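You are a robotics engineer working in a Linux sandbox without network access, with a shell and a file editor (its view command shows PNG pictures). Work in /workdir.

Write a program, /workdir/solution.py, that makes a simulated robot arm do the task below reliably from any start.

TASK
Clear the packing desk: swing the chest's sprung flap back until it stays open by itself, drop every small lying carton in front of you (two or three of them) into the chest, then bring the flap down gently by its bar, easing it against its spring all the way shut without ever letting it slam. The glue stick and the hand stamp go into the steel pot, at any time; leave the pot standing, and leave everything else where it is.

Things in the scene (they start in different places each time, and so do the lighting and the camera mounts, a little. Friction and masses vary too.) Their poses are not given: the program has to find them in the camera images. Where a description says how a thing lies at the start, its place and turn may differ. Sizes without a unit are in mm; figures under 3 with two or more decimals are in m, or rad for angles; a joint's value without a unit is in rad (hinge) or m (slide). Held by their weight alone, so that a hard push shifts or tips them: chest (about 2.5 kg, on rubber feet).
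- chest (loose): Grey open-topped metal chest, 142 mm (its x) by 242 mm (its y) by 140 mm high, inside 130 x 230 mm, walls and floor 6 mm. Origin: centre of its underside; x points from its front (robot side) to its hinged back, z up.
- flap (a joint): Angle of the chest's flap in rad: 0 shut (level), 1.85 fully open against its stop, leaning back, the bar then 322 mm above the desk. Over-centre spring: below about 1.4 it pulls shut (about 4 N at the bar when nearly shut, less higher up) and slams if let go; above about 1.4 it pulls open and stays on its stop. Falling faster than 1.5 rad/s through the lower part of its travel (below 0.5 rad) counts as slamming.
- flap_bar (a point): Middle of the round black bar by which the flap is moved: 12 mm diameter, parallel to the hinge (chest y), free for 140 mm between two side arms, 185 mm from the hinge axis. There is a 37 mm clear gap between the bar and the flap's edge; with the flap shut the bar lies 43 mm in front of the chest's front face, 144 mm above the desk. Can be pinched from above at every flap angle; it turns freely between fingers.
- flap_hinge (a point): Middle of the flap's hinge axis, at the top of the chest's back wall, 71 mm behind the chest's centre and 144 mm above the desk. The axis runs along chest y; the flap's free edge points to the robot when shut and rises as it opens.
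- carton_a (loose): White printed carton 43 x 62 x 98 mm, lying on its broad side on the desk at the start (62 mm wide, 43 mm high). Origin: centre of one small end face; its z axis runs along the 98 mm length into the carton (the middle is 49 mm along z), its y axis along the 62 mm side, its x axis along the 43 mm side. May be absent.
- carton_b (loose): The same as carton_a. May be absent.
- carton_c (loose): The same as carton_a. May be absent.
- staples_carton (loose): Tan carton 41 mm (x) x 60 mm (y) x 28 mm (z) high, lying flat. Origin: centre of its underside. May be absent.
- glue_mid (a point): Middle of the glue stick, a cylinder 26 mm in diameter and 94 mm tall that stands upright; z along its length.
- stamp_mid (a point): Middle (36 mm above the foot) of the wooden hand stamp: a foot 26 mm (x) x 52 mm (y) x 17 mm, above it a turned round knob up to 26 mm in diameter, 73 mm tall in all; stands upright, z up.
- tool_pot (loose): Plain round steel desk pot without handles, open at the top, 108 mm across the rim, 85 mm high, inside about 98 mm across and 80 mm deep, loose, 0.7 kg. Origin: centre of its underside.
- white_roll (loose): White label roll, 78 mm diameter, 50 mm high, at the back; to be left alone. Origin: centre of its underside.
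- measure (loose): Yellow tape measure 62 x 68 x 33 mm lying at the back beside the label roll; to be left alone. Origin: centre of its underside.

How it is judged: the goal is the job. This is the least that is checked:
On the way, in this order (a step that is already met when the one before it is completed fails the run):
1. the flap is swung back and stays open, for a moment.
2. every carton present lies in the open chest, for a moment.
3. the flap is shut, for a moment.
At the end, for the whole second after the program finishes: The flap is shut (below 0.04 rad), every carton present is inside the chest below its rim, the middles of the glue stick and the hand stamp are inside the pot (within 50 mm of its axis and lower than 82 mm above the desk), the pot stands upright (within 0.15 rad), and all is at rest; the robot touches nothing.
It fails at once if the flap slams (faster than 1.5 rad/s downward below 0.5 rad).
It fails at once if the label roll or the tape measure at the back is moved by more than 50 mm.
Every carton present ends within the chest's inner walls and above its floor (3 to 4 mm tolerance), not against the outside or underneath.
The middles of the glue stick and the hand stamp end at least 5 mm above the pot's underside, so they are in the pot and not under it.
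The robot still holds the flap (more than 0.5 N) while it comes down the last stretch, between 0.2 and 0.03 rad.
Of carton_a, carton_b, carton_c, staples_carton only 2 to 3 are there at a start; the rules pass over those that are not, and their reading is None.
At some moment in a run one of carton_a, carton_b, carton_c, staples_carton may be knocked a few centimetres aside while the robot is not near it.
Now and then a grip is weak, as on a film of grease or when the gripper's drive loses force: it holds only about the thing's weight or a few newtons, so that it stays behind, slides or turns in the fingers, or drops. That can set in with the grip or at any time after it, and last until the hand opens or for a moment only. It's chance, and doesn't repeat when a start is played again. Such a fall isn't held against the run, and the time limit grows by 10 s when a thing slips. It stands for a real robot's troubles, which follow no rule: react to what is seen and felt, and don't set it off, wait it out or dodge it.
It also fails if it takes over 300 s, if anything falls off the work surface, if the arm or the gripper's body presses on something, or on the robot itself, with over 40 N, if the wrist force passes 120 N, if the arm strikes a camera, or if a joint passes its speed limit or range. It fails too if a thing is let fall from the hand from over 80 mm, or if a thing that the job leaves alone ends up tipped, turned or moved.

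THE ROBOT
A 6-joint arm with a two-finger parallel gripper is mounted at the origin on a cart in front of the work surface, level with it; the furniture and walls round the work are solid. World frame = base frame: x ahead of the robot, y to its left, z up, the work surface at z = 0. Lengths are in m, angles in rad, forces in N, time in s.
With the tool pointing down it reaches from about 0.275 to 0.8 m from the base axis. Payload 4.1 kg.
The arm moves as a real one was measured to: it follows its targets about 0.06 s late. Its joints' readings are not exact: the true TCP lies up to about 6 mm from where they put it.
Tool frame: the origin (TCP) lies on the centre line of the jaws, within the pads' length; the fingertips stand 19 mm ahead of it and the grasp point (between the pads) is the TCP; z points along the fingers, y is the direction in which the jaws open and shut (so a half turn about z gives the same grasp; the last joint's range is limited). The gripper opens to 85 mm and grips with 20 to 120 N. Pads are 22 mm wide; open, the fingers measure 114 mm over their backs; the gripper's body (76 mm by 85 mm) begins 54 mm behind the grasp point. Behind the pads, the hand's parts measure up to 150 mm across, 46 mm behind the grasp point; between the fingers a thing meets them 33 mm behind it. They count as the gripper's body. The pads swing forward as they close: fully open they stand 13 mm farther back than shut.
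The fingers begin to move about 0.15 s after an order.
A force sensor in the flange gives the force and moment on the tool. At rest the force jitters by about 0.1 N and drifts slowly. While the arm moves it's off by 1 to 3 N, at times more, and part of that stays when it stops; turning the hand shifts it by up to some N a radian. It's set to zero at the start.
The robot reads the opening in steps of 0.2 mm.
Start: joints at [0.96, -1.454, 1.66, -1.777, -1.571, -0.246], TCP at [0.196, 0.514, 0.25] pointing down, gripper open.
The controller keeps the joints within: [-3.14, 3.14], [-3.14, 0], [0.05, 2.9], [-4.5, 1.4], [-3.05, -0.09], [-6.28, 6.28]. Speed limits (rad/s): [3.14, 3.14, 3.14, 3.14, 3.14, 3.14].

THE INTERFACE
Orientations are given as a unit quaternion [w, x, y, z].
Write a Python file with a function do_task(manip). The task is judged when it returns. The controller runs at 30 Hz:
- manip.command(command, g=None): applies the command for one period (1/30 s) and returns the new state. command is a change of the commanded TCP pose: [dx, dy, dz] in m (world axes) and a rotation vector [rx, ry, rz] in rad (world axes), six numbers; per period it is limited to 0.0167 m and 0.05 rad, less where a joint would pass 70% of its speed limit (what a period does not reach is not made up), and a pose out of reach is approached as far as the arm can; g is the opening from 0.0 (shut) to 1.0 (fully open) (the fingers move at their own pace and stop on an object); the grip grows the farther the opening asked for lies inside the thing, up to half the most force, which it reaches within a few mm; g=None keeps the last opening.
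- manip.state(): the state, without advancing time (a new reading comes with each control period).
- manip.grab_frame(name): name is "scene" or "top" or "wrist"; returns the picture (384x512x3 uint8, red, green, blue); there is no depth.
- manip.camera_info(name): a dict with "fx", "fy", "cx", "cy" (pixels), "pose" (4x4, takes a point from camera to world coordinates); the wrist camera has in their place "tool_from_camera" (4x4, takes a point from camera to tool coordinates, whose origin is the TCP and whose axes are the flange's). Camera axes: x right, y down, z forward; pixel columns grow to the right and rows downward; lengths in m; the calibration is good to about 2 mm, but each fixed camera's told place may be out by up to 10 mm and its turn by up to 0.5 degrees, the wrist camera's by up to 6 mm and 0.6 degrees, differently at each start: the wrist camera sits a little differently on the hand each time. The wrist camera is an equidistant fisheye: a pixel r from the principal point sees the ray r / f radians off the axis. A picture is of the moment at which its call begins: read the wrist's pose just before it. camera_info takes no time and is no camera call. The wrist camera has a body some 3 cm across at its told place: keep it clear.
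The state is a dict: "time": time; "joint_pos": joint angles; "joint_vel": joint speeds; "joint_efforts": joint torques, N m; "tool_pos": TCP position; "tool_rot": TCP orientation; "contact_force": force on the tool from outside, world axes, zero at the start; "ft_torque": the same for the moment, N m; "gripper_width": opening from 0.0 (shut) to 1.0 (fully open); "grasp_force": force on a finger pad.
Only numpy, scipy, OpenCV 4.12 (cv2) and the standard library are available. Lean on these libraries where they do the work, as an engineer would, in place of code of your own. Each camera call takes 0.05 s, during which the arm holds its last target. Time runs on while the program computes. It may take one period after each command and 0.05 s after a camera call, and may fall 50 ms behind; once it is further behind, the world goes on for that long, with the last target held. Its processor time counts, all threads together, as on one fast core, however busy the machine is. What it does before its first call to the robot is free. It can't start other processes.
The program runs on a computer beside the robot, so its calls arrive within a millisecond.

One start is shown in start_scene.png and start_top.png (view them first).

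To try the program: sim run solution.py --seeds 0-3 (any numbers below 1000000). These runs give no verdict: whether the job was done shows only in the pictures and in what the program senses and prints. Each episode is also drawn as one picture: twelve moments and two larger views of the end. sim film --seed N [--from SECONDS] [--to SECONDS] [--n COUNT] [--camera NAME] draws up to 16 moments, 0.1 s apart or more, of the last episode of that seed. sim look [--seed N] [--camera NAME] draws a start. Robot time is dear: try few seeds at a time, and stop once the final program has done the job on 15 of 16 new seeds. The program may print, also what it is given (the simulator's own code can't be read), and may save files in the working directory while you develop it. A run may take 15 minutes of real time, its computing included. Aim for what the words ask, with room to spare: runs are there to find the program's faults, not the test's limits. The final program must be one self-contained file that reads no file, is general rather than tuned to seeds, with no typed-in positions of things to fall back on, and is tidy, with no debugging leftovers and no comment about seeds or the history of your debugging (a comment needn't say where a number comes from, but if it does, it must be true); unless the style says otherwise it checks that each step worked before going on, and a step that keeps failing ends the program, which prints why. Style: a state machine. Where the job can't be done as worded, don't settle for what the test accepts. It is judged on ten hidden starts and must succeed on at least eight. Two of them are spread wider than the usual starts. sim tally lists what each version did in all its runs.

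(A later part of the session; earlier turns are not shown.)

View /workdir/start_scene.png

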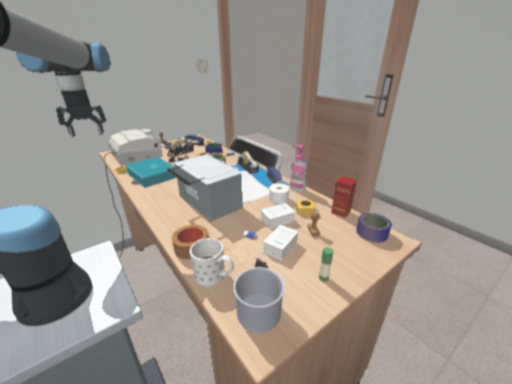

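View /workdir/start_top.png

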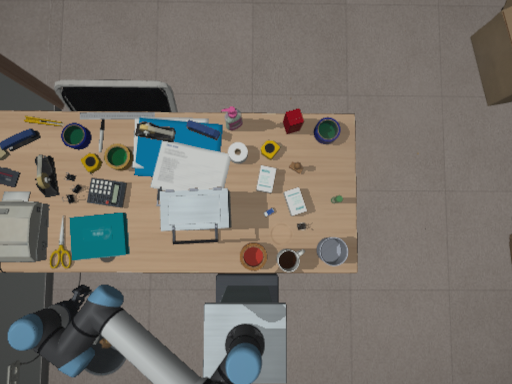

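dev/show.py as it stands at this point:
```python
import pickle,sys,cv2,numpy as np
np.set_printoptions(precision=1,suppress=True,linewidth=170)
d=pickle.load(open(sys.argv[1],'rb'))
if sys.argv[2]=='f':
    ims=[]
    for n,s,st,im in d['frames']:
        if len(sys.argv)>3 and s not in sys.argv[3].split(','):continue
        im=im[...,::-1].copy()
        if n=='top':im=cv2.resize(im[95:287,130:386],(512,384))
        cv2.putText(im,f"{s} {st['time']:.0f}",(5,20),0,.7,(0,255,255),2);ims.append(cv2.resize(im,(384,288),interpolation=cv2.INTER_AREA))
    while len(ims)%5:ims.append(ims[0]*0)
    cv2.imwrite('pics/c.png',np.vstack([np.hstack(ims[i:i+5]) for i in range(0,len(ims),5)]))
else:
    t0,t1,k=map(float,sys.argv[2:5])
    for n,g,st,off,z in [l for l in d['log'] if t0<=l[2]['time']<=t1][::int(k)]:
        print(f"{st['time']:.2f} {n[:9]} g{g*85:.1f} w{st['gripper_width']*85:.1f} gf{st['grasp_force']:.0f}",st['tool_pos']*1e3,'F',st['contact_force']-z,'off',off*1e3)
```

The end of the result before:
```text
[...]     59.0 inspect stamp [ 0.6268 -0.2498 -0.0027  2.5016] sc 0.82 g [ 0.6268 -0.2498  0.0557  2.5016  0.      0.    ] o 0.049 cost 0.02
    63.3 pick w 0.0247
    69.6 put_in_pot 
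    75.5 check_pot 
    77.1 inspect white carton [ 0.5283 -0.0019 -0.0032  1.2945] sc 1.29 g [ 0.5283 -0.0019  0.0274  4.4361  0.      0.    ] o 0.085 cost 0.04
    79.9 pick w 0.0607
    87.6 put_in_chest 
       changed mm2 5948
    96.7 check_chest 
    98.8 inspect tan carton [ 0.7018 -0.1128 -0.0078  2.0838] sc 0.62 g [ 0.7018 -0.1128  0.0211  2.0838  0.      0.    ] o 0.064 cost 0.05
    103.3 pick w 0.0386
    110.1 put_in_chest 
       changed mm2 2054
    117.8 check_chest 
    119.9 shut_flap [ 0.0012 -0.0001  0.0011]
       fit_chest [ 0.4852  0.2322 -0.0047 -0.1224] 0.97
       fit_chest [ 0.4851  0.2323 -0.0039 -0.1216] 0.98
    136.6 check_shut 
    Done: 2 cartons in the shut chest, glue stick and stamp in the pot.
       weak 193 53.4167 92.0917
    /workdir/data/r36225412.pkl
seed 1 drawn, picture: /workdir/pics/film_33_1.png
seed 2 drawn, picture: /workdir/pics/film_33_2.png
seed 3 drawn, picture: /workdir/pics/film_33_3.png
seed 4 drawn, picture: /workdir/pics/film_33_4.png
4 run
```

```bash
cd /workdir; S="python3 dev/show.py"; echo A; $S data/r10780273.pkl 37.5 45 6 | cut -c1-85; echo B; $S data/r39081627.pkl 89.8 93 3| cut -c1-85; echo C; $S data/r4566872.pkl 52.8 54.4 2| cut -c1-85; echo D; $S data/r36225412.pkl 52.6 55.6 4| cut -c1-85;  $S data/r36225412.pkl 85 96 9| cut -c1-85; echo FLAP; $S data/r39081627.pkl 14 21 6| cut -c1-85; $S data/r39081627.pkl 145 154 6| cut -c1-85; sim tally | tail -2
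```

```bash
cd /workdir; python3 - <<'E'
import pickle,cv2,numpy as np
rows=[]
for f in ['r10780273','r39081627','r4566872','r36225412']:
    d=pickle.load(open(f'data/{f}.pkl','rb'))
    fr=[x for x in d['frames'] if x[0]=='wrist']
    a=[x[3] for x in fr if x[1]=='check_pot'][-1:]+[x[3] for x in fr if x[1]=='check_chest'][-2:]+[x[3] for x in fr if x[1]=='pick'][-1:]
    rows.append(np.hstack([cv2.resize(i[...,::-1],(400,300),interpolation=cv2.INTER_AREA) for i in a]))
cv2.imwrite('pics/c.png',np.vstack(rows))
E
```

View /workdir/pics/c.png

```text
A
37.52 pick g47.1 w49.0 gf0 [ 491.  -388.4   77.3] F [ 0.3  0.3 -0.5] off [0. 0. 0.]
37.73 pick g35.4 w44.0 gf0 [ 491.  -388.4   77.3] F [ 0.1  0.  -0.5] off [0. 0. 0.]
37.92 pick g23.7 w32.4 gf0 [ 491.  -388.4   77.3] F [ 0.2  0.2 -0.5] off [0. 0. 0.]
38.12 pick g14.0 w25.0 gf59 [ 491.  -388.5   77.5] F [-0.1  0.3  1.7] off [0. 0. 0.]
38.33 pick g14.0 w26.0 gf12 [ 491.  -388.4   77.3] F [ 0.4 -0.2 -0.3] off [0. 0. 0.]
38.52 pick g0.0 w26.0 gf9 [ 491.  -388.4   77.4] F [ 0.4 -0.1 -0.9] off [0. 0. 0.]
38.73 pick g0.0 w26.0 gf9 [ 490.9 -388.3   84. ] F [-0.1 -0.  -0.8] off [0. 0. 0.]
38.92 pick g0.0 w26.0 gf9 [ 491.  -388.4   95.7] F [ 0.1  0.1 -1.4] off [0. 0. 0.]
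39.12 pick g0.0 w26.0 gf9 [ 491.  -388.5  102.4] F [ 0.3  0.2 -0.6] off [0. 0. 0.]
39.33 pick g0.0 w26.0 gf9 [ 490.9 -388.3  102.5] F [ 0.   0.6 -1.5] off [0. 0. 0.]
39.52 pick g0.0 w26.0 gf9 [ 490.8 -388.2  119.4] F [-0.   0.1 -2.4] off [0. 0. 0.]
39.73 pick g0.0 w26.0 gf9 [ 491.  -388.4  157.9] F [ 0.3  0.4 -0.9] off [0. 0. 0.]
39.92 pick g0.0 w26.0 gf9 [ 491.1 -388.6  185.1] F [ 0.6 -0.5  0.1] off [0. 0. 0.]
40.12 pick g0.0 w26.0 gf9 [ 491.  -388.4  186.8] F [ 0.2  0.1 -1.3] off [0. 0. 0.]
40.38 put_in_po g0.0 w26.0 gf9 [ 487.2 -387.1  187.2] F [ 1.8 -0.4 -0.7] off [0. 0. 0
40.58 put_in_po g0.0 w26.0 gf9 [ 453.7 -375.3  192.1] F [ 0.8 -0.2 -2.8] off [0. 0. 0
40.77 put_in_po g0.0 w26.0 gf9 [ 400.5 -356.6  200.2] F [ 0.7  1.6 -0.5] off [0. 0. 0
40.98 put_in_po g0.0 w26.0 gf9 [ 362.  -343.   206.1] F [0.1 1.1 0.5] off [0. 0. 0.]
41.17 put_in_po g0.0 w26.0 gf9 [ 355.9 -340.9  206.9] F [ 1.   0.3 -1. ] off [0. 0. 0
41.38 put_in_po g0.0 w26.0 gf9 [ 355.9 -340.9  206.8] F [ 0.8  0.5 -0.6] off [0. 0. 0
41.58 put_in_po g0.0 w26.0 gf9 [ 356.  -340.9  204. ] F [-0.2 -0.4  0.5] off [0. 0. 0
41.77 put_in_po g0.0 w26.0 gf9 [ 355.9 -340.9  194.3] F [0.  0.3 0.2] off [0. 0. 0.]
41.98 put_in_po g0.0 w26.0 gf9 [ 356.  -340.9  184.3] F [ 0.1 -0.   0.4] off [0. 0. 0
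42.17 put_in_po g0.0 w26.0 gf9 [ 355.9 -340.9  174.4] F [-0.2 -0.2  0.3] off [0. 0. 0
42.38 put_in_po g0.0 w26.0 gf9 [ 355.9 -340.9  164.5] F [-0.   0.1  0.2] off [0. 0. 0
42.58 put_in_po g0.0 w26.0 gf9 [ 355.9 -340.9  154.6] F [-0.1  0.4  0.3] off [0. 0. 0
42.77 put_in_po g0.0 w26.0 gf9 [ 356.  -340.9  144.7] F [-0.2 -0.4 -0.2] off [0. 0. 0
42.98 put_in_po g0.0 w26.0 gf9 [ 356.  -340.9  134.8] F [ 0.1 -0.1  0.1] off [0. 0. 0
43.17 put_in_po g0.0 w26.0 gf9 [ 355.9 -340.9  124.9] F [-0.2  0.7  0.1] off [0. 0. 0
43.38 put_in_po g0.0 w26.0 gf9 [ 355.9 -340.9  115. ] F [-0.4 -0.4  0.6] off [0. 0. 0
43.58 put_in_po g0.0 w26.0 gf9 [ 355.9 -340.9  105.1] F [-0.3 -0.  -0. ] off [0. 0. 0
43.77 put_in_po g0.0 w26.0 gf9 [ 356.  -340.9   95.5] F [-0.1 -0.  -0.1] off [0. 0. 0
43.98 put_in_po g0.0 w26.0 gf9 [ 355.9 -340.9   92.8] F [-0.  -0.3  0.2] off [0. 0. 0
44.17 put_in_po g33.5 w26.8 gf0 [ 356.  -340.9   92.8] F [-0.2  0.   0.5] off [0. 0. 
44.38 put_in_po g35.0 w34.9 gf0 [ 356.  -340.9   92.9] F [-0.1 -0.3  0.5] off [0. 0. 
44.58 put_in_po g35.0 w35.0 gf0 [ 356.  -340.9   92.8] F [-0.1 -0.3  0.4] off [0. 0. 
44.77 put_in_po g35.0 w35.0 gf0 [ 355.8 -340.7   97.4] F [ 0.1 -0.  -1.9] off [0. 0. 
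44.98 put_in_po g35.0 w35.0 gf0 [ 355.9 -340.9  129.1] F [-0.1 -0.8 -1.6] off [0. 0. 
B
89.80 pick g85.0 w85.0 gf0 [572.3 -52.8  30.2] F [-0.4 -0.   0.1] off [ 0.4 -0.   0.3
89.90 pick g79.2 w85.0 gf0 [572.3 -52.8  30.2] F [-0.5  0.1  0.1] off [ 0.4 -0.   0.3
90.00 pick g73.3 w81.9 gf0 [572.3 -52.8  30.2] F [-0.4 -0.1  0.1] off [ 0.4 -0.   0.3
90.10 pick g67.5 w76.1 gf0 [572.3 -52.8  30.2] F [-0.4  0.1 -0. ] off [ 0.4 -0.   0.3
90.20 pick g61.7 w70.2 gf0 [572.3 -52.8  30.2] F [-0.2  0.3  0.1] off [ 0.4 -0.   0.3
90.30 pick g55.8 w64.4 gf0 [572.3 -52.8  30.2] F [-0.5  0.1 -0. ] off [ 0.4 -0.   0.3
90.40 pick g50.0 w60.7 gf64 [572.5 -52.8  30.6] F [-0.4  0.3  3.6] off [ 0.4 -0.   0.
90.50 pick g50.0 w60.7 gf64 [572.5 -52.9  30.6] F [-1.2  1.   6.2] off [ 0.4 -0.   0.
90.60 pick g50.0 w60.5 gf66 [572.5 -52.9  30.5] F [-0.6  0.6  4.6] off [ 0.4 -0.   0.
90.70 pick g50.0 w61.6 gf4 [572.3 -52.8  30.3] F [-0.1  0.3  0.2] off [ 0.4 -0.   0.3
90.80 pick g0.0 w61.6 gf3 [572.3 -52.8  30.2] F [0.3 0.4 0.4] off [ 0.4 -0.   0.3]
90.90 pick g0.0 w61.6 gf3 [572.2 -52.8  31. ] F [-0.2  0.2 -0.6] off [ 0.4 -0.   0.3]
91.00 pick g0.0 w61.6 gf2 [572.2 -52.8  35. ] F [ 0.3 -0.2 -1.4] off [ 0.4 -0.   0.3]
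91.10 pick g0.0 w61.6 gf2 [572.2 -52.8  40.8] F [-0.   0.1 -0.8] off [ 0.4 -0.   0.3]
91.20 pick g0.0 w61.6 gf2 [572.2 -52.8  46.7] F [-0.4  0.2 -0.2] off [ 0.4 -0.   0.3]
91.30 pick g0.0 w61.5 gf3 [572.3 -52.8  52.2] F [-0.6  0.1 -0.5] off [ 0.4 -0.   0.3]
91.40 pick g0.0 w61.3 gf3 [572.4 -52.8  55.1] F [-1.  -0.3 -0. ] off [ 0.4 -0.   0.3]
91.50 pick g0.0 w61.3 gf3 [572.3 -52.8  55.3] F [-0.3  0.2 -0. ] off [ 0.4 -0.   0.3]
91.60 pick g0.0 w61.3 gf3 [572.3 -52.8  55.3] F [-0.3  0.3 -0.9] off [ 0.4 -0.   0.3]
91.70 pick g0.0 w57.3 gf0 [572.1 -52.8  57.5] F [-0.5 -0.5 -0.7] off [ 0.4 -0.   0.3]
91.80 pick g0.0 w42.2 gf0 [572.4 -52.9  61. ] F [-0.2  0.3  0.2] off [ 0.4 -0.   0.3]
91.90 pick g0.0 w26.4 gf7 [572.7 -53.   61.5] F [-3.9 -1.8 14.5] off [ 0.4 -0.   0.3]
92.00 pick g0.0 w10.4 gf8 [573.  -53.1  62. ] F [-4.4 -2.3 16. ] off [ 0.4 -0.   0.3]
92.10 pick g0.0 w0.2 gf6 [572.8 -53.1  61.7] F [-1.8 -0.9 10.6] off [ 0.4 -0.   0.3]
92.20 pick g0.0 w0.0 gf5 [572.8 -53.2  61.7] F [-2.3 -1.5 10.3] off [ 0.4 -0.   0.3]
92.30 pick g0.0 w0.0 gf5 [572.8 -53.2  61.8] F [-2.4 -1.3 10.1] off [ 0.4 -0.   0.3]
92.40 pick g0.0 w0.0 gf1 [572.7 -53.1  61.9] F [ 0.6 -0.7  1.1] off [ 0.4 -0.   0.3]
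92.50 pick g0.0 w0.0 gf0 [572.1 -52.8  65.4] F [-0.6  0.3 -2.4] off [ 0.4 -0.   0.3]
92.60 pick g0.0 w0.0 gf0 [572.  -52.7  78. ] F [-0.1  0.6 -0.9] off [ 0.4 -0.   0.3]
92.70 pick g0.0 w0.0 gf0 [572.2 -52.8  96.6] F [ 1.   0.5 -1.2] off [ 0.4 -0.   0.3]
92.80 pick g0.0 w0.0 gf0 [572.3 -52.8 116.2] F [-0.3  0.3 -0.2] off [ 0.4 -0.   0.3]
92.90 pick g0.0 w0.0 gf0 [572.3 -52.8 135.6] F [ 0.1  0.3 -0.4] off [ 0.4 -0.   0.3]
93.00 pick g0.0 w0.0 gf0 [572.3 -52.8 155. ] F [ 0.7  0.8 -0.5] off [ 0.4 -0.   0.3]
C
52.81 pick g14.0 w23.2 gf59 [ 571.6 -395.2   60. ] F [-0.  -0.   2.3] off [0. 0. 0.]
52.88 pick g14.0 w23.2 gf59 [ 571.5 -395.2   60. ] F [0.1 0.1 2.2] off [0. 0. 0.]
52.94 pick g14.0 w23.2 gf59 [ 571.6 -395.2   60.1] F [-0.1  0.   2.3] off [0. 0. 0.]
53.01 pick g14.0 w23.2 gf59 [ 571.6 -395.2   60.1] F [0.  0.1 2.3] off [0. 0. 0.]
53.08 pick g14.0 w23.2 gf59 [ 571.6 -395.2   60.1] F [-0.   0.2  2.3] off [0. 0. 0.]
53.14 pick g0.0 w23.2 gf59 [ 571.6 -395.2   60.1] F [ 0.1 -0.1  0.9] off [0. 0. 0.]
53.21 pick g0.0 w23.2 gf59 [ 571.4 -395.    60.6] F [ 0.3  0.4 -1.3] off [0. 0. 0.]
53.27 pick g0.0 w23.2 gf59 [ 571.4 -395.    62.8] F [ 0.1  0.2 -1.3] off [0. 0. 0.]
53.34 pick g0.0 w23.2 gf59 [ 571.4 -395.    66.4] F [ 0.3  0.6 -0.6] off [0. 0. 0.]
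53.41 pick g0.0 w23.2 gf59 [ 571.4 -395.    70.4] F [-0.2 -0.6 -0.8] off [0. 0. 0.]
53.48 pick g0.0 w23.2 gf59 [ 571.5 -395.    74.3] F [ 0.1 -0.3 -1.2] off [0. 0. 0.]
53.54 pick g0.0 w23.2 gf59 [ 571.4 -395.1   78.1] F [ 0.  -0.1 -0.8] off [0. 0. 0.]
53.61 pick g0.0 w23.2 gf59 [ 571.5 -395.1   81.7] F [ 0.  -0.4 -0.6] off [0. 0. 0.]
53.67 pick g0.0 w23.5 gf46 [ 571.5 -395.1   84.1] F [-0.  -0.1 -0.4] off [0. 0. 0.]
53.74 pick g0.0 w25.0 gf5 [ 571.5 -395.1   84.9] F [ 0.  -0.1 -0.6] off [0. 0. 0.]
53.81 pick g0.0 w23.2 gf63 [ 571.5 -395.1   84.9] F [ 0.   0.1 -1.3] off [0. 0. 0.]
53.88 pick g0.0 w23.0 gf59 [ 571.5 -395.    84.8] F [-0.2 -0.1 -1.1] off [0. 0. 0.]
53.94 pick g0.0 w23.0 gf59 [ 571.4 -395.    85. ] F [ 0.1  0.  -1.3] off [0. 0. 0.]
54.01 pick g0.0 w23.0 gf59 [ 571.3 -394.9   86.9] F [-0.9 -0.1 -2.3] off [0. 0. 0.]
54.08 pick g0.0 w23.0 gf59 [ 571.3 -394.9   92.1] F [ 0.2  0.  -2.5] off [0. 0. 0.]
54.14 pick g0.0 w23.0 gf59 [ 571.3 -394.9  101.4] F [-0.4  0.5 -1.5] off [0. 0. 0.]
54.21 pick g0.0 w23.0 gf59 [ 571.4 -395.   113.3] F [-0.2  1.1 -0.9] off [0. 0. 0.]
54.27 pick g0.0 w23.0 gf59 [ 571.4 -395.   126.2] F [ 0.1 -0.1 -1. ] off [0. 0. 0.]
54.34 pick g0.0 w23.0 gf59 [ 571.5 -395.1  138.9] F [ 0.4  1.  -0.6] off [0. 0. 0.]
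D
52.62 pick g21.8 w30.5 gf0 [ 627.4 -249.9   55.6] F [-0.3 -0.2  0.6] off [ 1.2 -0.1  
52.75 pick g14.0 w23.5 gf59 [ 627.5 -250.    55.8] F [-0.6  0.5  4. ] off [ 1.2 -0.1 
52.88 pick g14.0 w23.4 gf59 [ 627.5 -250.    55.8] F [-0.1 -0.1  2.7] off [ 1.2 -0.1 
53.02 pick g14.0 w25.0 gf5 [ 627.4 -249.9   55.6] F [-0.2 -0.3  0.9] off [ 1.2 -0.1  
53.15 pick g0.0 w25.1 gf3 [ 627.4 -249.9   55.6] F [-0.1 -0.3  0.8] off [ 1.2 -0.1  1
53.28 pick g0.0 w25.1 gf3 [ 627.3 -249.9   57.2] F [-0.2 -0.1 -0.1] off [ 1.2 -0.1  1
53.42 pick g0.0 w24.7 gf1 [ 627.3 -249.9   64.2] F [ 0.1 -0.2  0.5] off [ 1.2 -0.1  1
53.55 pick g0.0 w24.2 gf3 [ 627.4 -249.9   72. ] F [-0.2 -0.3  0.3] off [ 1.2 -0.1  1
53.68 pick g0.0 w24.2 gf3 [ 627.4 -250.    78.9] F [-0.3 -0.3  0.1] off [ 1.2 -0.1  1
53.82 pick g0.0 w24.2 gf3 [ 627.5 -250.    80.7] F [-0.3  0.2  0.1] off [ 1.2 -0.1  1
53.95 pick g0.0 w24.2 gf3 [ 627.4 -249.9   80.7] F [-0.1  0.1 -0.4] off [ 1.2 -0.1  1
54.08 pick g0.0 w24.0 gf3 [ 627.2 -249.8   85. ] F [-0.3 -0.6 -1.5] off [ 1.2 -0.1  1
54.22 pick g0.0 w6.3 gf0 [ 627.7 -250.1  100.7] F [ 0.2 -0.1  3.3] off [ 1.2 -0.1  1.
54.35 pick g0.0 w0.0 gf0 [ 627.4 -250.   101.1] F [-0.1  0.1  0.1] off [ 1.2 -0.1  1.
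54.48 pick g0.0 w0.0 gf0 [ 627.4 -249.9  100.9] F [-0.2 -0.2  0.1] off [ 1.2 -0.1  1.
54.62 pick g0.0 w0.0 gf0 [ 627.4 -249.9  100.9] F [-0.2 -0.3  0. ] off [ 1.2 -0.1  1.
54.75 pick g0.0 w0.0 gf0 [ 627.4 -249.9  100.9] F [0.2 0.1 0.3] off [ 1.2 -0.1  1.1]
54.88 pick g0.0 w0.0 gf0 [ 627.3 -249.9  101.8] F [-0.7 -0.1 -0.7] off [ 1.2 -0.1  1.
55.02 pick g0.0 w0.0 gf0 [ 627.2 -249.8  112.6] F [ 0.3 -0.  -1.4] off [ 1.2 -0.1  1.
55.15 pick g0.0 w0.0 gf0 [ 627.3 -249.9  136.2] F [ 0.5 -0.3 -0.7] off [ 1.2 -0.1  1.
55.28 pick g0.0 w0.0 gf0 [ 627.4 -249.9  161.8] F [-0.4 -0.4  0.3] off [ 1.2 -0.1  1.
55.42 pick g0.0 w0.0 gf0 [ 627.6 -250.   183. ] F [-0.5  0.2  1.4] off [ 1.2 -0.1  1.
55.55 pick g0.0 w0.0 gf0 [ 627.5 -250.   190.2] F [-0.2 -0.2  0.4] off [ 1.2 -0.1  1.
85.03 pick g81.1 w85.0 gf0 [528.3  -1.9  27.4] F [0.3 0.3 0.1] off [ 1.2 -0.1  1.1]
85.33 pick g63.6 w72.2 gf0 [528.3  -1.9  27.4] F [0.2 0.2 0.2] off [ 1.2 -0.1  1.1]
85.62 pick g50.0 w60.7 gf63 [528.5  -1.9  27.8] F [-1.6  0.7  7. ] off [ 1.2 -0.1  1.
85.92 pick g50.0 w60.7 gf63 [528.5  -1.9  27.8] F [-1.6  0.6  7.1] off [ 1.2 -0.1  1.
86.22 pick g0.0 w60.7 gf65 [528.2  -1.8  36.1] F [-0.3 -0.5 -1.1] off [ 1.2 -0.1  1.1
86.53 pick g0.0 w60.7 gf65 [528.4  -1.9  51.8] F [ 0.   0.4 -0.5] off [ 1.2 -0.1  1.1
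86.83 pick g0.0 w60.7 gf65 [528.1  -1.8  53.4] F [ 0.3  0.3 -1.8] off [ 1.2 -0.1  1.1
87.12 pick g0.0 w60.7 gf65 [528.3  -1.9  96.1] F [-0.7  0.3 -2.1] off [ 1.2 -0.1  1.1
87.42 pick g0.0 w60.7 gf65 [528.5  -1.9 138.5] F [ 0.1 -0.1  0.2] off [ 1.2 -0.1  1.1
87.72 put_in_ch g0.0 w60.7 gf65 [528.2  -2.6 139. ] F [-0.1  0.9 -0.9] off [ 1.2 -0.1
88.03 put_in_ch g0.0 w60.7 gf65 [526.4 -17.9 139. ] F [-0.2 -0.4 -0.8] off [ 1.2 -0.1
88.33 put_in_ch g0.0 w60.7 gf65 [526.1 -19.2 139. ] F [-0.   0.4 -0.5] off [ 1.2 -0.1
88.62 put_in_ch g0.0 w60.7 gf65 [518.1 -18.2 148.8] F [ 0.7 -1.8 -0.9] off [ 1.2 -0.1
88.92 put_in_ch g0.0 w60.7 gf65 [500.8 -16.2 170.2] F [ 0.2 -0.6 -0.6] off [ 1.2 -0.1
89.22 put_in_ch g0.0 w60.7 gf65 [483.3 -14.1 191.7] F [ 0.9 -2.7 -1.4] off [ 1.2 -0.1
89.53 put_in_ch g0.0 w60.7 gf65 [465.9 -12.1 213.1] F [ 0.7 -3.8 -1.4] off [ 1.2 -0.1
89.83 put_in_ch g0.0 w60.7 gf65 [456.4 -11.  224.9] F [ 0.2 -4.1 -1.2] off [ 1.2 -0.1
90.12 put_in_ch g0.0 w60.7 gf65 [456.4 -10.  225. ] F [-0.  -5.4 -1.3] off [ 1.2 -0.1
90.42 put_in_ch g0.0 w60.7 gf65 [462.3  38.6 224.9] F [-0.5 -5.  -1.3] off [ 1.2 -0.1
90.72 put_in_ch g0.0 w60.7 gf65 [472.7 126.4 225. ] F [-1.1 -4.9 -0.7] off [ 1.2 -0.1
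91.03 put_in_ch g0.0 w60.7 gf65 [483.2 214.2 225. ] F [-0.9 -4.3 -1.2] off [ 1.2 -0.1
91.33 put_in_ch g0.0 w60.7 gf65 [489.7 270.5 224.9] F [-0.1 -3.3 -1.1] off [ 1.2 -0.1
91.62 put_in_ch g0.0 w60.7 gf65 [490.1 272.1 224.9] F [-0.1 -4.8 -1. ] off [ 1.2 -0.1
91.92 put_in_ch g0.0 w60.7 gf65 [490.1 272.1 218. ] F [0.3 1.2 0.2] off [ 1.2 -0.1  1
92.22 put_in_ch g0.0 w60.5 gf66 [490.1 272.1 200. ] F [0.4 0.4 0. ] off [ 1.2 -0.1  1
92.53 put_in_ch g0.0 w60.5 gf66 [490.1 272.1 182. ] F [-0.2  0.8  0.3] off [ 1.2 -0.1
92.83 put_in_ch g0.0 w60.5 gf66 [490.1 272.1 164.2] F [-0.5  0.6 -0.1] off [ 1.2 -0.1
93.12 put_in_ch g0.0 w60.5 gf66 [490.1 272.1 146.3] F [-0.   0.4  0.3] off [ 1.2 -0.1
93.42 put_in_ch g0.0 w60.5 gf66 [490.1 272.1 128.4] F [0.1 0.4 0.1] off [ 1.2 -0.1  1
93.72 put_in_ch g0.0 w60.5 gf66 [490.1 272.1 110.5] F [-0.   1.   0.7] off [ 1.2 -0.1
94.03 put_in_ch g0.0 w60.5 gf66 [490.1 272.1  92.5] F [-0.4  0.8 -0.1] off [ 1.2 -0.1
94.33 put_in_ch g0.0 w60.5 gf66 [490.1 272.1  74.7] F [-0.5  0.9  0.2] off [ 1.2 -0.1
94.62 put_in_ch g0.0 w60.5 gf66 [489.9 272.1  60. ] F [-0.1  0.8 -0.2] off [ 1.2 -0.1
94.92 put_in_ch g68.7 w61.5 gf12 [490.  272.1  59.9] F [-0.2  0.8  0.2] off [ 1.2 -0.
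95.22 put_in_ch g72.0 w72.0 gf0 [490.1 272.1  59.9] F [0.2 0.7 0.4] off [ 1.2 -0.1  1
95.53 put_in_ch g72.0 w72.0 gf0 [489.9 272.1  62.3] F [-0.2  0.3 -0.7] off [ 1.2 -0.1
95.83 put_in_ch g72.0 w72.0 gf0 [490.1 272.1 109.9] F [ 0.3  0.2 -0.5] off [ 1.2 -0.1
FLAP
14.03 open_flap g18.7 w20.8 gf0 [338.7 303.6 142. ] F [-0.1  0.2 -0.1] off [0. 0. 0.]
14.22 open_flap g15.9 w18.0 gf0 [338.7 303.6 142. ] F [-0. -0.  0.] off [0. 0. 0.]
14.43 open_flap g13.2 w15.3 gf0 [338.7 303.6 141.9] F [ 0.4 -0.   0.3] off [0. 0. 0.]
14.62 open_flap g10.4 w12.5 gf4 [339.2 303.5 142.6] F [ 8.8 -0.5  3.4] off [ 0. -0.  
14.82 open_flap g8.5 w10.4 gf44 [339.5 303.5 142.9] F [ 4.3 -0.9  4.3] off [ 0.4 -0. 
15.03 open_flap g8.5 w10.1 gf58 [339.5 303.5 142.9] F [ 4.  -0.9  4.4] off [ 0.4 -0. 
15.22 open_flap g8.5 w10.1 gf58 [339.5 303.5 142.9] F [ 4.2 -1.   4.3] off [ 0.4 -0. 
15.43 open_flap g8.5 w10.1 gf58 [339.3 303.4 143.9] F [10.6  1.2 -4.8] off [ 0.4 -0. 
15.62 open_flap g8.5 w10.1 gf58 [339.5 303.4 152.7] F [ 9.3  0.9 -6.5] off [ 0.4 -0. 
15.82 open_flap g8.5 w10.1 gf58 [340.8 303.2 167.9] F [ 2.2  1.3 -6.3] off [ 0.4 -0. 
16.02 open_flap g8.5 w10.1 gf59 [343.5 302.9 183.8] F [-5.2 -0.3 -5.9] off [ 0.4 -0. 
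16.23 open_flap g8.5 w9.9 gf58 [347.9 302.5 199.6] F [-5.4 -1.  -4.8] off [ 0.4 -0.  
16.43 open_flap g8.5 w9.9 gf58 [353.8 301.8 215.2] F [-7.  -0.6 -4.9] off [ 0.4 -0.  
16.62 open_flap g8.5 w9.9 gf59 [361.1 300.9 230.1] F [-7.9 -0.8 -3.7] off [ 0.4 -0.  
16.82 open_flap g8.5 w9.9 gf59 [369.7 299.9 244.3] F [-8.5 -1.6 -3.4] off [ 0.4 -0.  
17.02 open_flap g8.5 w9.9 gf59 [379.5 298.8 257.8] F [-7.4 -1.6 -2.3] off [ 0.4 -0.  
17.23 open_flap g8.5 w9.9 gf58 [390.4 297.5 270.2] F [-6.  -1.2 -1.7] off [ 0.4 -0.  
17.43 open_flap g8.5 w9.9 gf59 [402.4 296.1 281.8] F [-8.4 -1.6 -0.8] off [ 0.4 -0.  
17.62 open_flap g8.5 w9.9 gf59 [415.4 294.6 292.2] F [-7.2 -2.3  1. ] off [ 0.4 -0.  
17.82 open_flap g8.5 w9.9 gf59 [429.2 293.  301.5] F [-8.2 -1.6  2.4] off [ 0.4 -0.  
18.02 open_flap g8.5 w9.7 gf59 [443.8 291.3 309.5] F [-7.3 -3.2  4.2] off [ 0.4 -0.  
18.23 open_flap g8.5 w9.7 gf60 [459.1 289.6 316.4] F [-8.3 -2.3  7.8] off [ 0.4 -0.  
18.43 open_flap g8.5 w9.7 gf61 [474.8 287.7 321.8] F [-7.4 -1.6 11.4] off [ 0.4 -0.  
18.62 open_flap g8.5 w9.7 gf63 [491.2 285.8 326.9] F [-7.1 -2.3 21.5] off [ 0.4 -0.  
18.82 open_flap g8.5 w9.7 gf64 [507.6 283.8 329.5] F [-3.2 -1.6 17.4] off [ 0.4 -0.  
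19.02 open_flap g8.5 w9.7 gf64 [524.  281.9 329.8] F [-2.5 -1.7 15.4] off [ 0.4 -0.  
19.23 open_flap g8.5 w9.7 gf64 [540.4 280.  328.6] F [-1.1 -1.7 14.4] off [ 0.4 -0.  
19.43 open_flap g8.5 w9.7 gf65 [556.1 278.1 326.1] F [-0.3 -1.2 11.4] off [ 0.4 -0.  
19.62 open_flap g8.5 w9.7 gf65 [566.3 276.9 323.8] F [ 0.9 -1.2 10.8] off [ 0.4 -0.  
19.82 open_flap g8.5 w9.7 gf65 [568.5 276.7 323.2] F [ 0.7 -1.2 11.1] off [ 0.4 -0.  
20.02 open_flap g13.0 w10.4 gf44 [568.5 276.7 323.1] F [ 1.5 -1.4  8.2] off [ 0.4 -0.
20.23 open_flap g16.9 w14.1 gf1 [568.4 276.7 322.3] F [ 1.9 -0.2  1.1] off [ 0.4 -0. 
20.43 open_flap g20.9 w18.0 gf1 [568.2 276.7 321.6] F [ 2.  -0.2  0.3] off [ 0.4 -0. 
20.62 open_flap g24.8 w21.9 gf0 [568.2 276.8 321.6] F [-0.2 -0.  -0.2] off [ 0.4 -0. 
20.82 open_flap g28.7 w26.0 gf0 [568.2 276.8 321.5] F [-0.3  0.2 -0. ] off [ 0.4 -0. 
145.02 shut_flap g18.3 w20.3 gf0 [573.5 276.2 320.1] F [ 0.  -0.1  0. ] off [ 0.4 -0.
145.22 shut_flap g15.5 w17.5 gf0 [573.5 276.2 320.1] F [ 0.  -0.   0.1] off [ 0.4 -0.
145.42 shut_flap g12.7 w14.8 gf0 [573.5 276.2 320.1] F [ 0.1 -0.1  0.1] off [ 0.4 -0.
145.62 shut_flap g9.9 w12.0 gf3 [573.7 276.1 320.7] F [ 3.8 -0.4  5.3] off [ 0.4 -0. 
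145.82 shut_flap g8.5 w10.2 gf54 [573.7 276.1 320.9] F [ 3.5 -0.3  4.5] off [ 0.4 -0.
146.02 shut_flap g8.5 w10.1 gf58 [573.7 276.1 320.9] F [ 3.3 -0.3  4.3] off [ 0.4 -0.
146.22 shut_flap g8.5 w10.1 gf58 [573.7 276.1 321. ] F [ 3.8 -0.2  4.3] off [ 0.4 -0.
146.42 shut_flap g8.5 w10.1 gf58 [571.6 276.4 321.5] F [4.4 0.1 4.1] off [ 0.4 -0.   
146.62 shut_flap g8.5 w10.1 gf58 [562.5 277.4 323.7] F [5.3 0.4 3. ] off [ 0.4 -0.   
146.82 shut_flap g8.5 w10.1 gf58 [548.5 279.1 326.4] F [4.9 0.1 4.3] off [ 0.4 -0.   
147.02 shut_flap g8.5 w10.1 gf58 [534.  280.7 328. ] F [5.5 0.1 4.9] off [ 0.4 -0.   
147.22 shut_flap g8.5 w10.1 gf58 [519.3 282.4 328.5] F [4.8 0.1 5.4] off [ 0.4 -0.   
147.42 shut_flap g8.5 w10.1 gf58 [504.8 284.2 328. ] F [3.  0.2 8.9] off [ 0.4 -0.   
147.62 shut_flap g8.5 w10.1 gf58 [490.3 285.9 326.2] F [ 1.7 -0.9 11. ] off [ 0.4 -0.
147.82 shut_flap g8.5 w10.1 gf59 [476.  287.5 323.2] F [-0.9 -1.  14.9] off [ 0.4 -0.
148.02 shut_flap g8.5 w10.1 gf58 [462.  289.2 319.4] F [-3.2 -1.8 18.1] off [ 0.4 -0.
148.22 shut_flap g8.5 w10.1 gf58 [448.4 290.8 314.2] F [-4.9 -2.3 20.6] off [ 0.4 -0.
148.42 shut_flap g8.5 w9.9 gf61 [435.2 292.4 307.2] F [-6.1 -2.2 14. ] off [ 0.4 -0. 
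148.62 shut_flap g8.5 w9.9 gf62 [422.4 293.9 298.9] F [-8.7 -1.6 15.1] off [ 0.4 -0. 
148.82 shut_flap g8.5 w9.9 gf62 [410.4 295.3 289.9] F [-7.4 -1.2 12.2] off [ 0.4 -0. 
149.02 shut_flap g8.5 w9.9 gf62 [399.1 296.6 280. ] F [-6.1 -1.2  8.3] off [ 0.4 -0. 
149.22 shut_flap g8.5 w9.9 gf62 [388.6 297.8 269.2] F [-2.7 -0.6  4.5] off [ 0.4 -0. 
149.42 shut_flap g8.5 w9.9 gf62 [379.1 299.  258.2] F [-7.1 -1.   6.8] off [ 0.4 -0. 
149.62 shut_flap g8.5 w9.9 gf63 [370.4 299.9 245.9] F [-8.9  0.3  7.4] off [ 0.4 -0. 
149.82 shut_flap g8.5 w9.9 gf62 [362.6 300.8 233.1] F [0.6 0.8 0.2] off [ 0.4 -0.   0
150.02 shut_flap g8.5 w9.9 gf62 [355.9 301.7 219.9] F [-5.   0.1  2.3] off [ 0.4 -0. 
150.22 shut_flap g8.5 w9.9 gf61 [350.5 302.3 206.2] F [ 4.7  1.9 -0.9] off [ 0.4 -0. 
150.42 shut_flap g8.5 w9.9 gf61 [345.9 302.8 192.2] F [-0.3  1.2  1.1] off [ 0.4 -0. 
150.62 shut_flap g8.5 w9.9 gf61 [342.5 303.2 177.7] F [ 3.6  1.1 -1.5] off [ 0.4 -0. 
150.82 shut_flap g8.5 w9.9 gf61 [340.3 303.5 164.3] F [ 0.1  1.3 -0.4] off [ 0.4 -0. 
151.02 shut_flap g8.5 w9.9 gf61 [339.8 303.6 158. ] F [ 0.7  2.  -0.3] off [ 0.4 -0. 
151.22 shut_flap g8.5 w9.9 gf61 [339.7 303.6 157.3] F [0.1 1.6 0.1] off [ 0.4 -0.   0
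151.42 shut_flap g8.5 w9.9 gf61 [339.7 303.6 157.1] F [0.  1.5 0.3] off [ 0.4 -0.   0
151.62 shut_flap g8.5 w9.9 gf61 [339.7 303.6 156.1] F [0.5 1.4 0.5] off [ 0.4 -0.   0
151.82 shut_flap g8.5 w9.9 gf60 [339.3 303.7 154. ] F [-2.1  2.  -0.9] off [ 0.4 -0. 
152.02 shut_flap g8.5 w9.9 gf60 [339.2 303.7 152.2] F [-1.8  1.9 -1. ] off [ 0.4 -0. 
152.22 shut_flap g8.5 w9.9 gf60 [339.2 303.7 150.4] F [-2.1  2.  -0.7] off [ 0.4 -0. 
152.42 shut_flap g8.5 w9.9 gf60 [339.1 303.6 148.6] F [-1.7  1.8 -0.3] off [ 0.4 -0. 
152.62 shut_flap g8.5 w9.9 gf60 [339.1 303.7 146.8] F [-1.6  2.   0.2] off [ 0.4 -0. 
152.82 shut_flap g8.5 w9.9 gf60 [339.1 303.7 145. ] F [-1.4  1.7  0.5] off [ 0.4 -0. 
153.02 shut_flap g8.5 w9.9 gf62 [339.2 303.7 143.5] F [-6.4 -0.1  9.6] off [ 0.4 -0. 
153.22 shut_flap g8.5 w9.9 gf62 [339.3 303.7 143.4] F [-8.4 -1.4 12.2] off [ 0.4 -0. 
153.42 shut_flap g13.1 w10.5 gf41 [339.3 303.7 143.4] F [-6.  -1.2  9.9] off [ 0.4 -0
153.62 shut_flap g17.0 w14.3 gf0 [339.1 303.5 142.7] F [ 0.5 -0.6  0.3] off [ 0.4 -0.
153.82 shut_flap g20.9 w18.2 gf0 [339.1 303.5 142.6] F [ 0.3 -0.6  0.4] off [ 0.4 -0.
version 4, dev/wrap.py: 4 runs, on seeds 1-4; peak wrist force 24 N, highest fall 28 mm, largest shift of a thing to be left alone 23 mm
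The program as it stands hasn't run.
```

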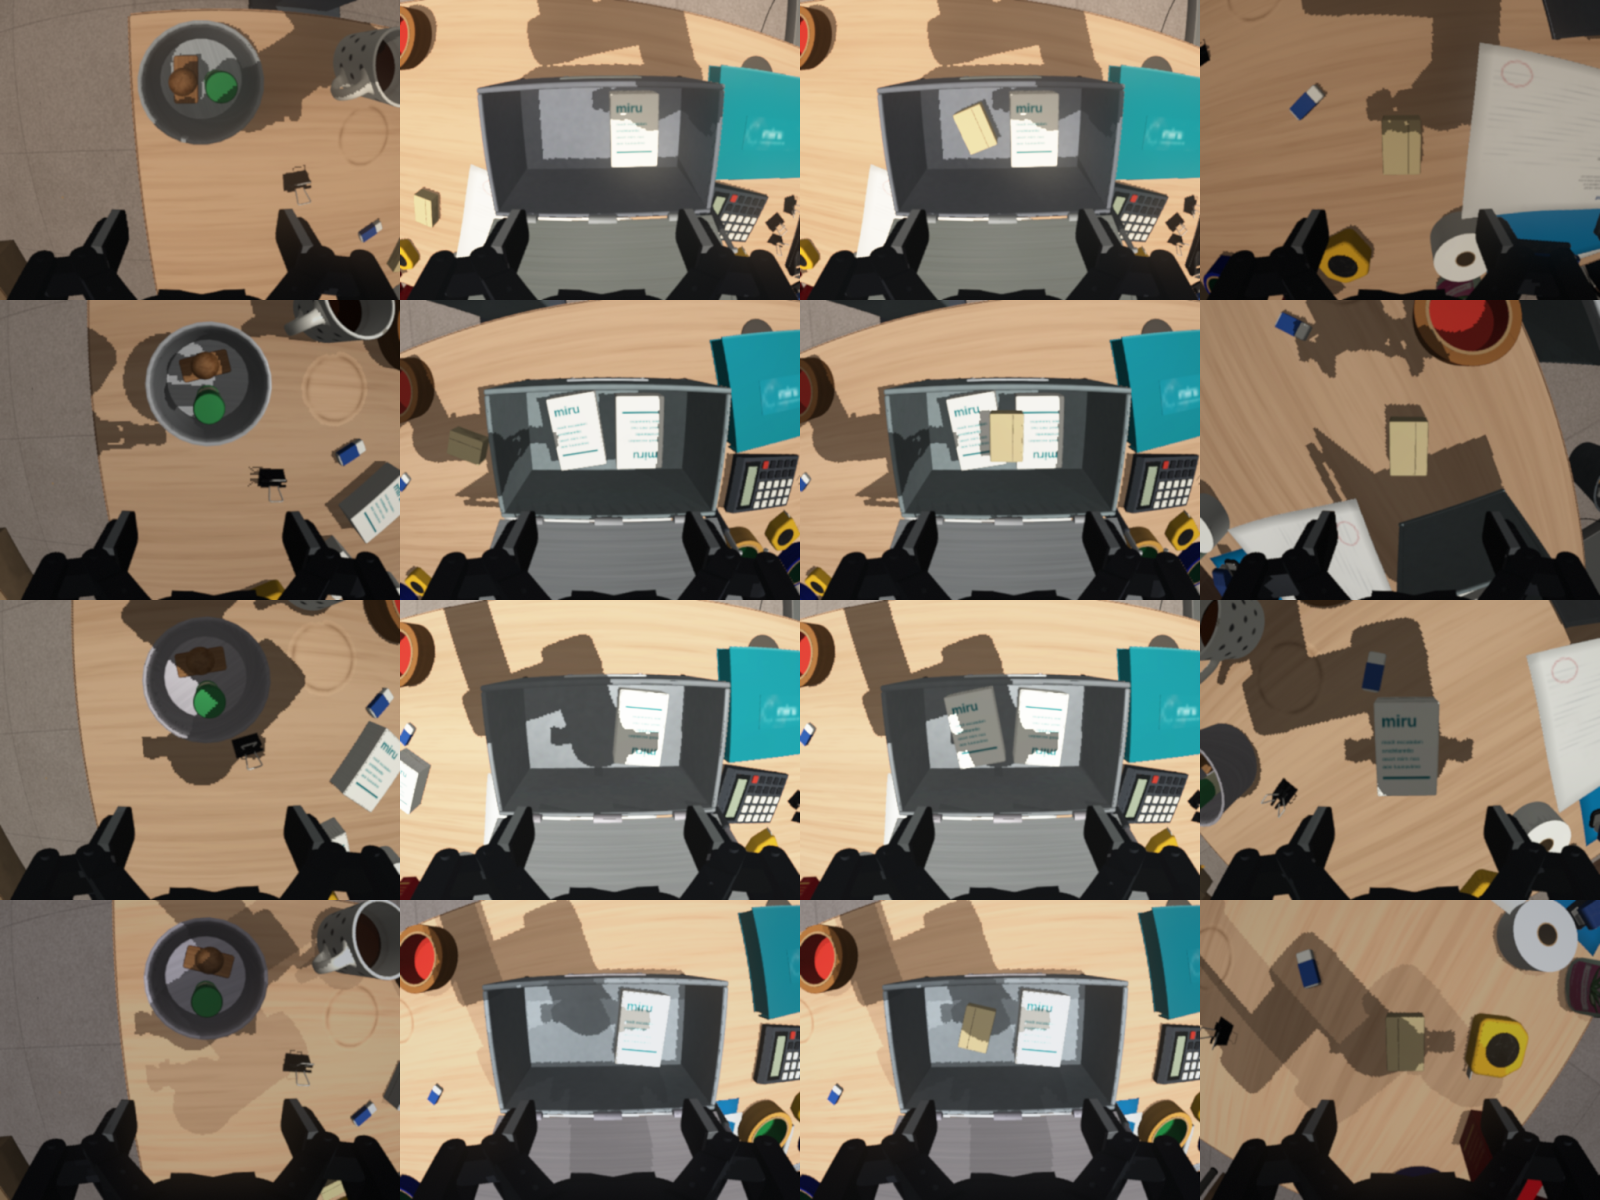

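```bash
cd /workdir; cat > dev/diff.py <<'E'
import pickle,cv2,numpy as np,sys
rows=[]
for f in sys.argv[1:]:
    d=pickle.load(open(f'data/{f}.pkl','rb'))
    fr=[x for x in d['frames'] if x[0]=='top']
    a,b=[cv2.resize(x[3][100:280,130:370,::-1],None,fx=2,fy=2,interpolation=cv2.INTER_CUBIC) for x in (fr[0],fr[-1])]
    rows.append(np.hstack([a,b,np.clip(128+2*(a.astype(int)-b),0,255).astype('u1')]))
cv2.imwrite('pics/c.png',np.vstack(rows))
E
python3 dev/diff.py r10780273 r39081627 r4566872 r36225412
```

View /workdir/pics/c.png

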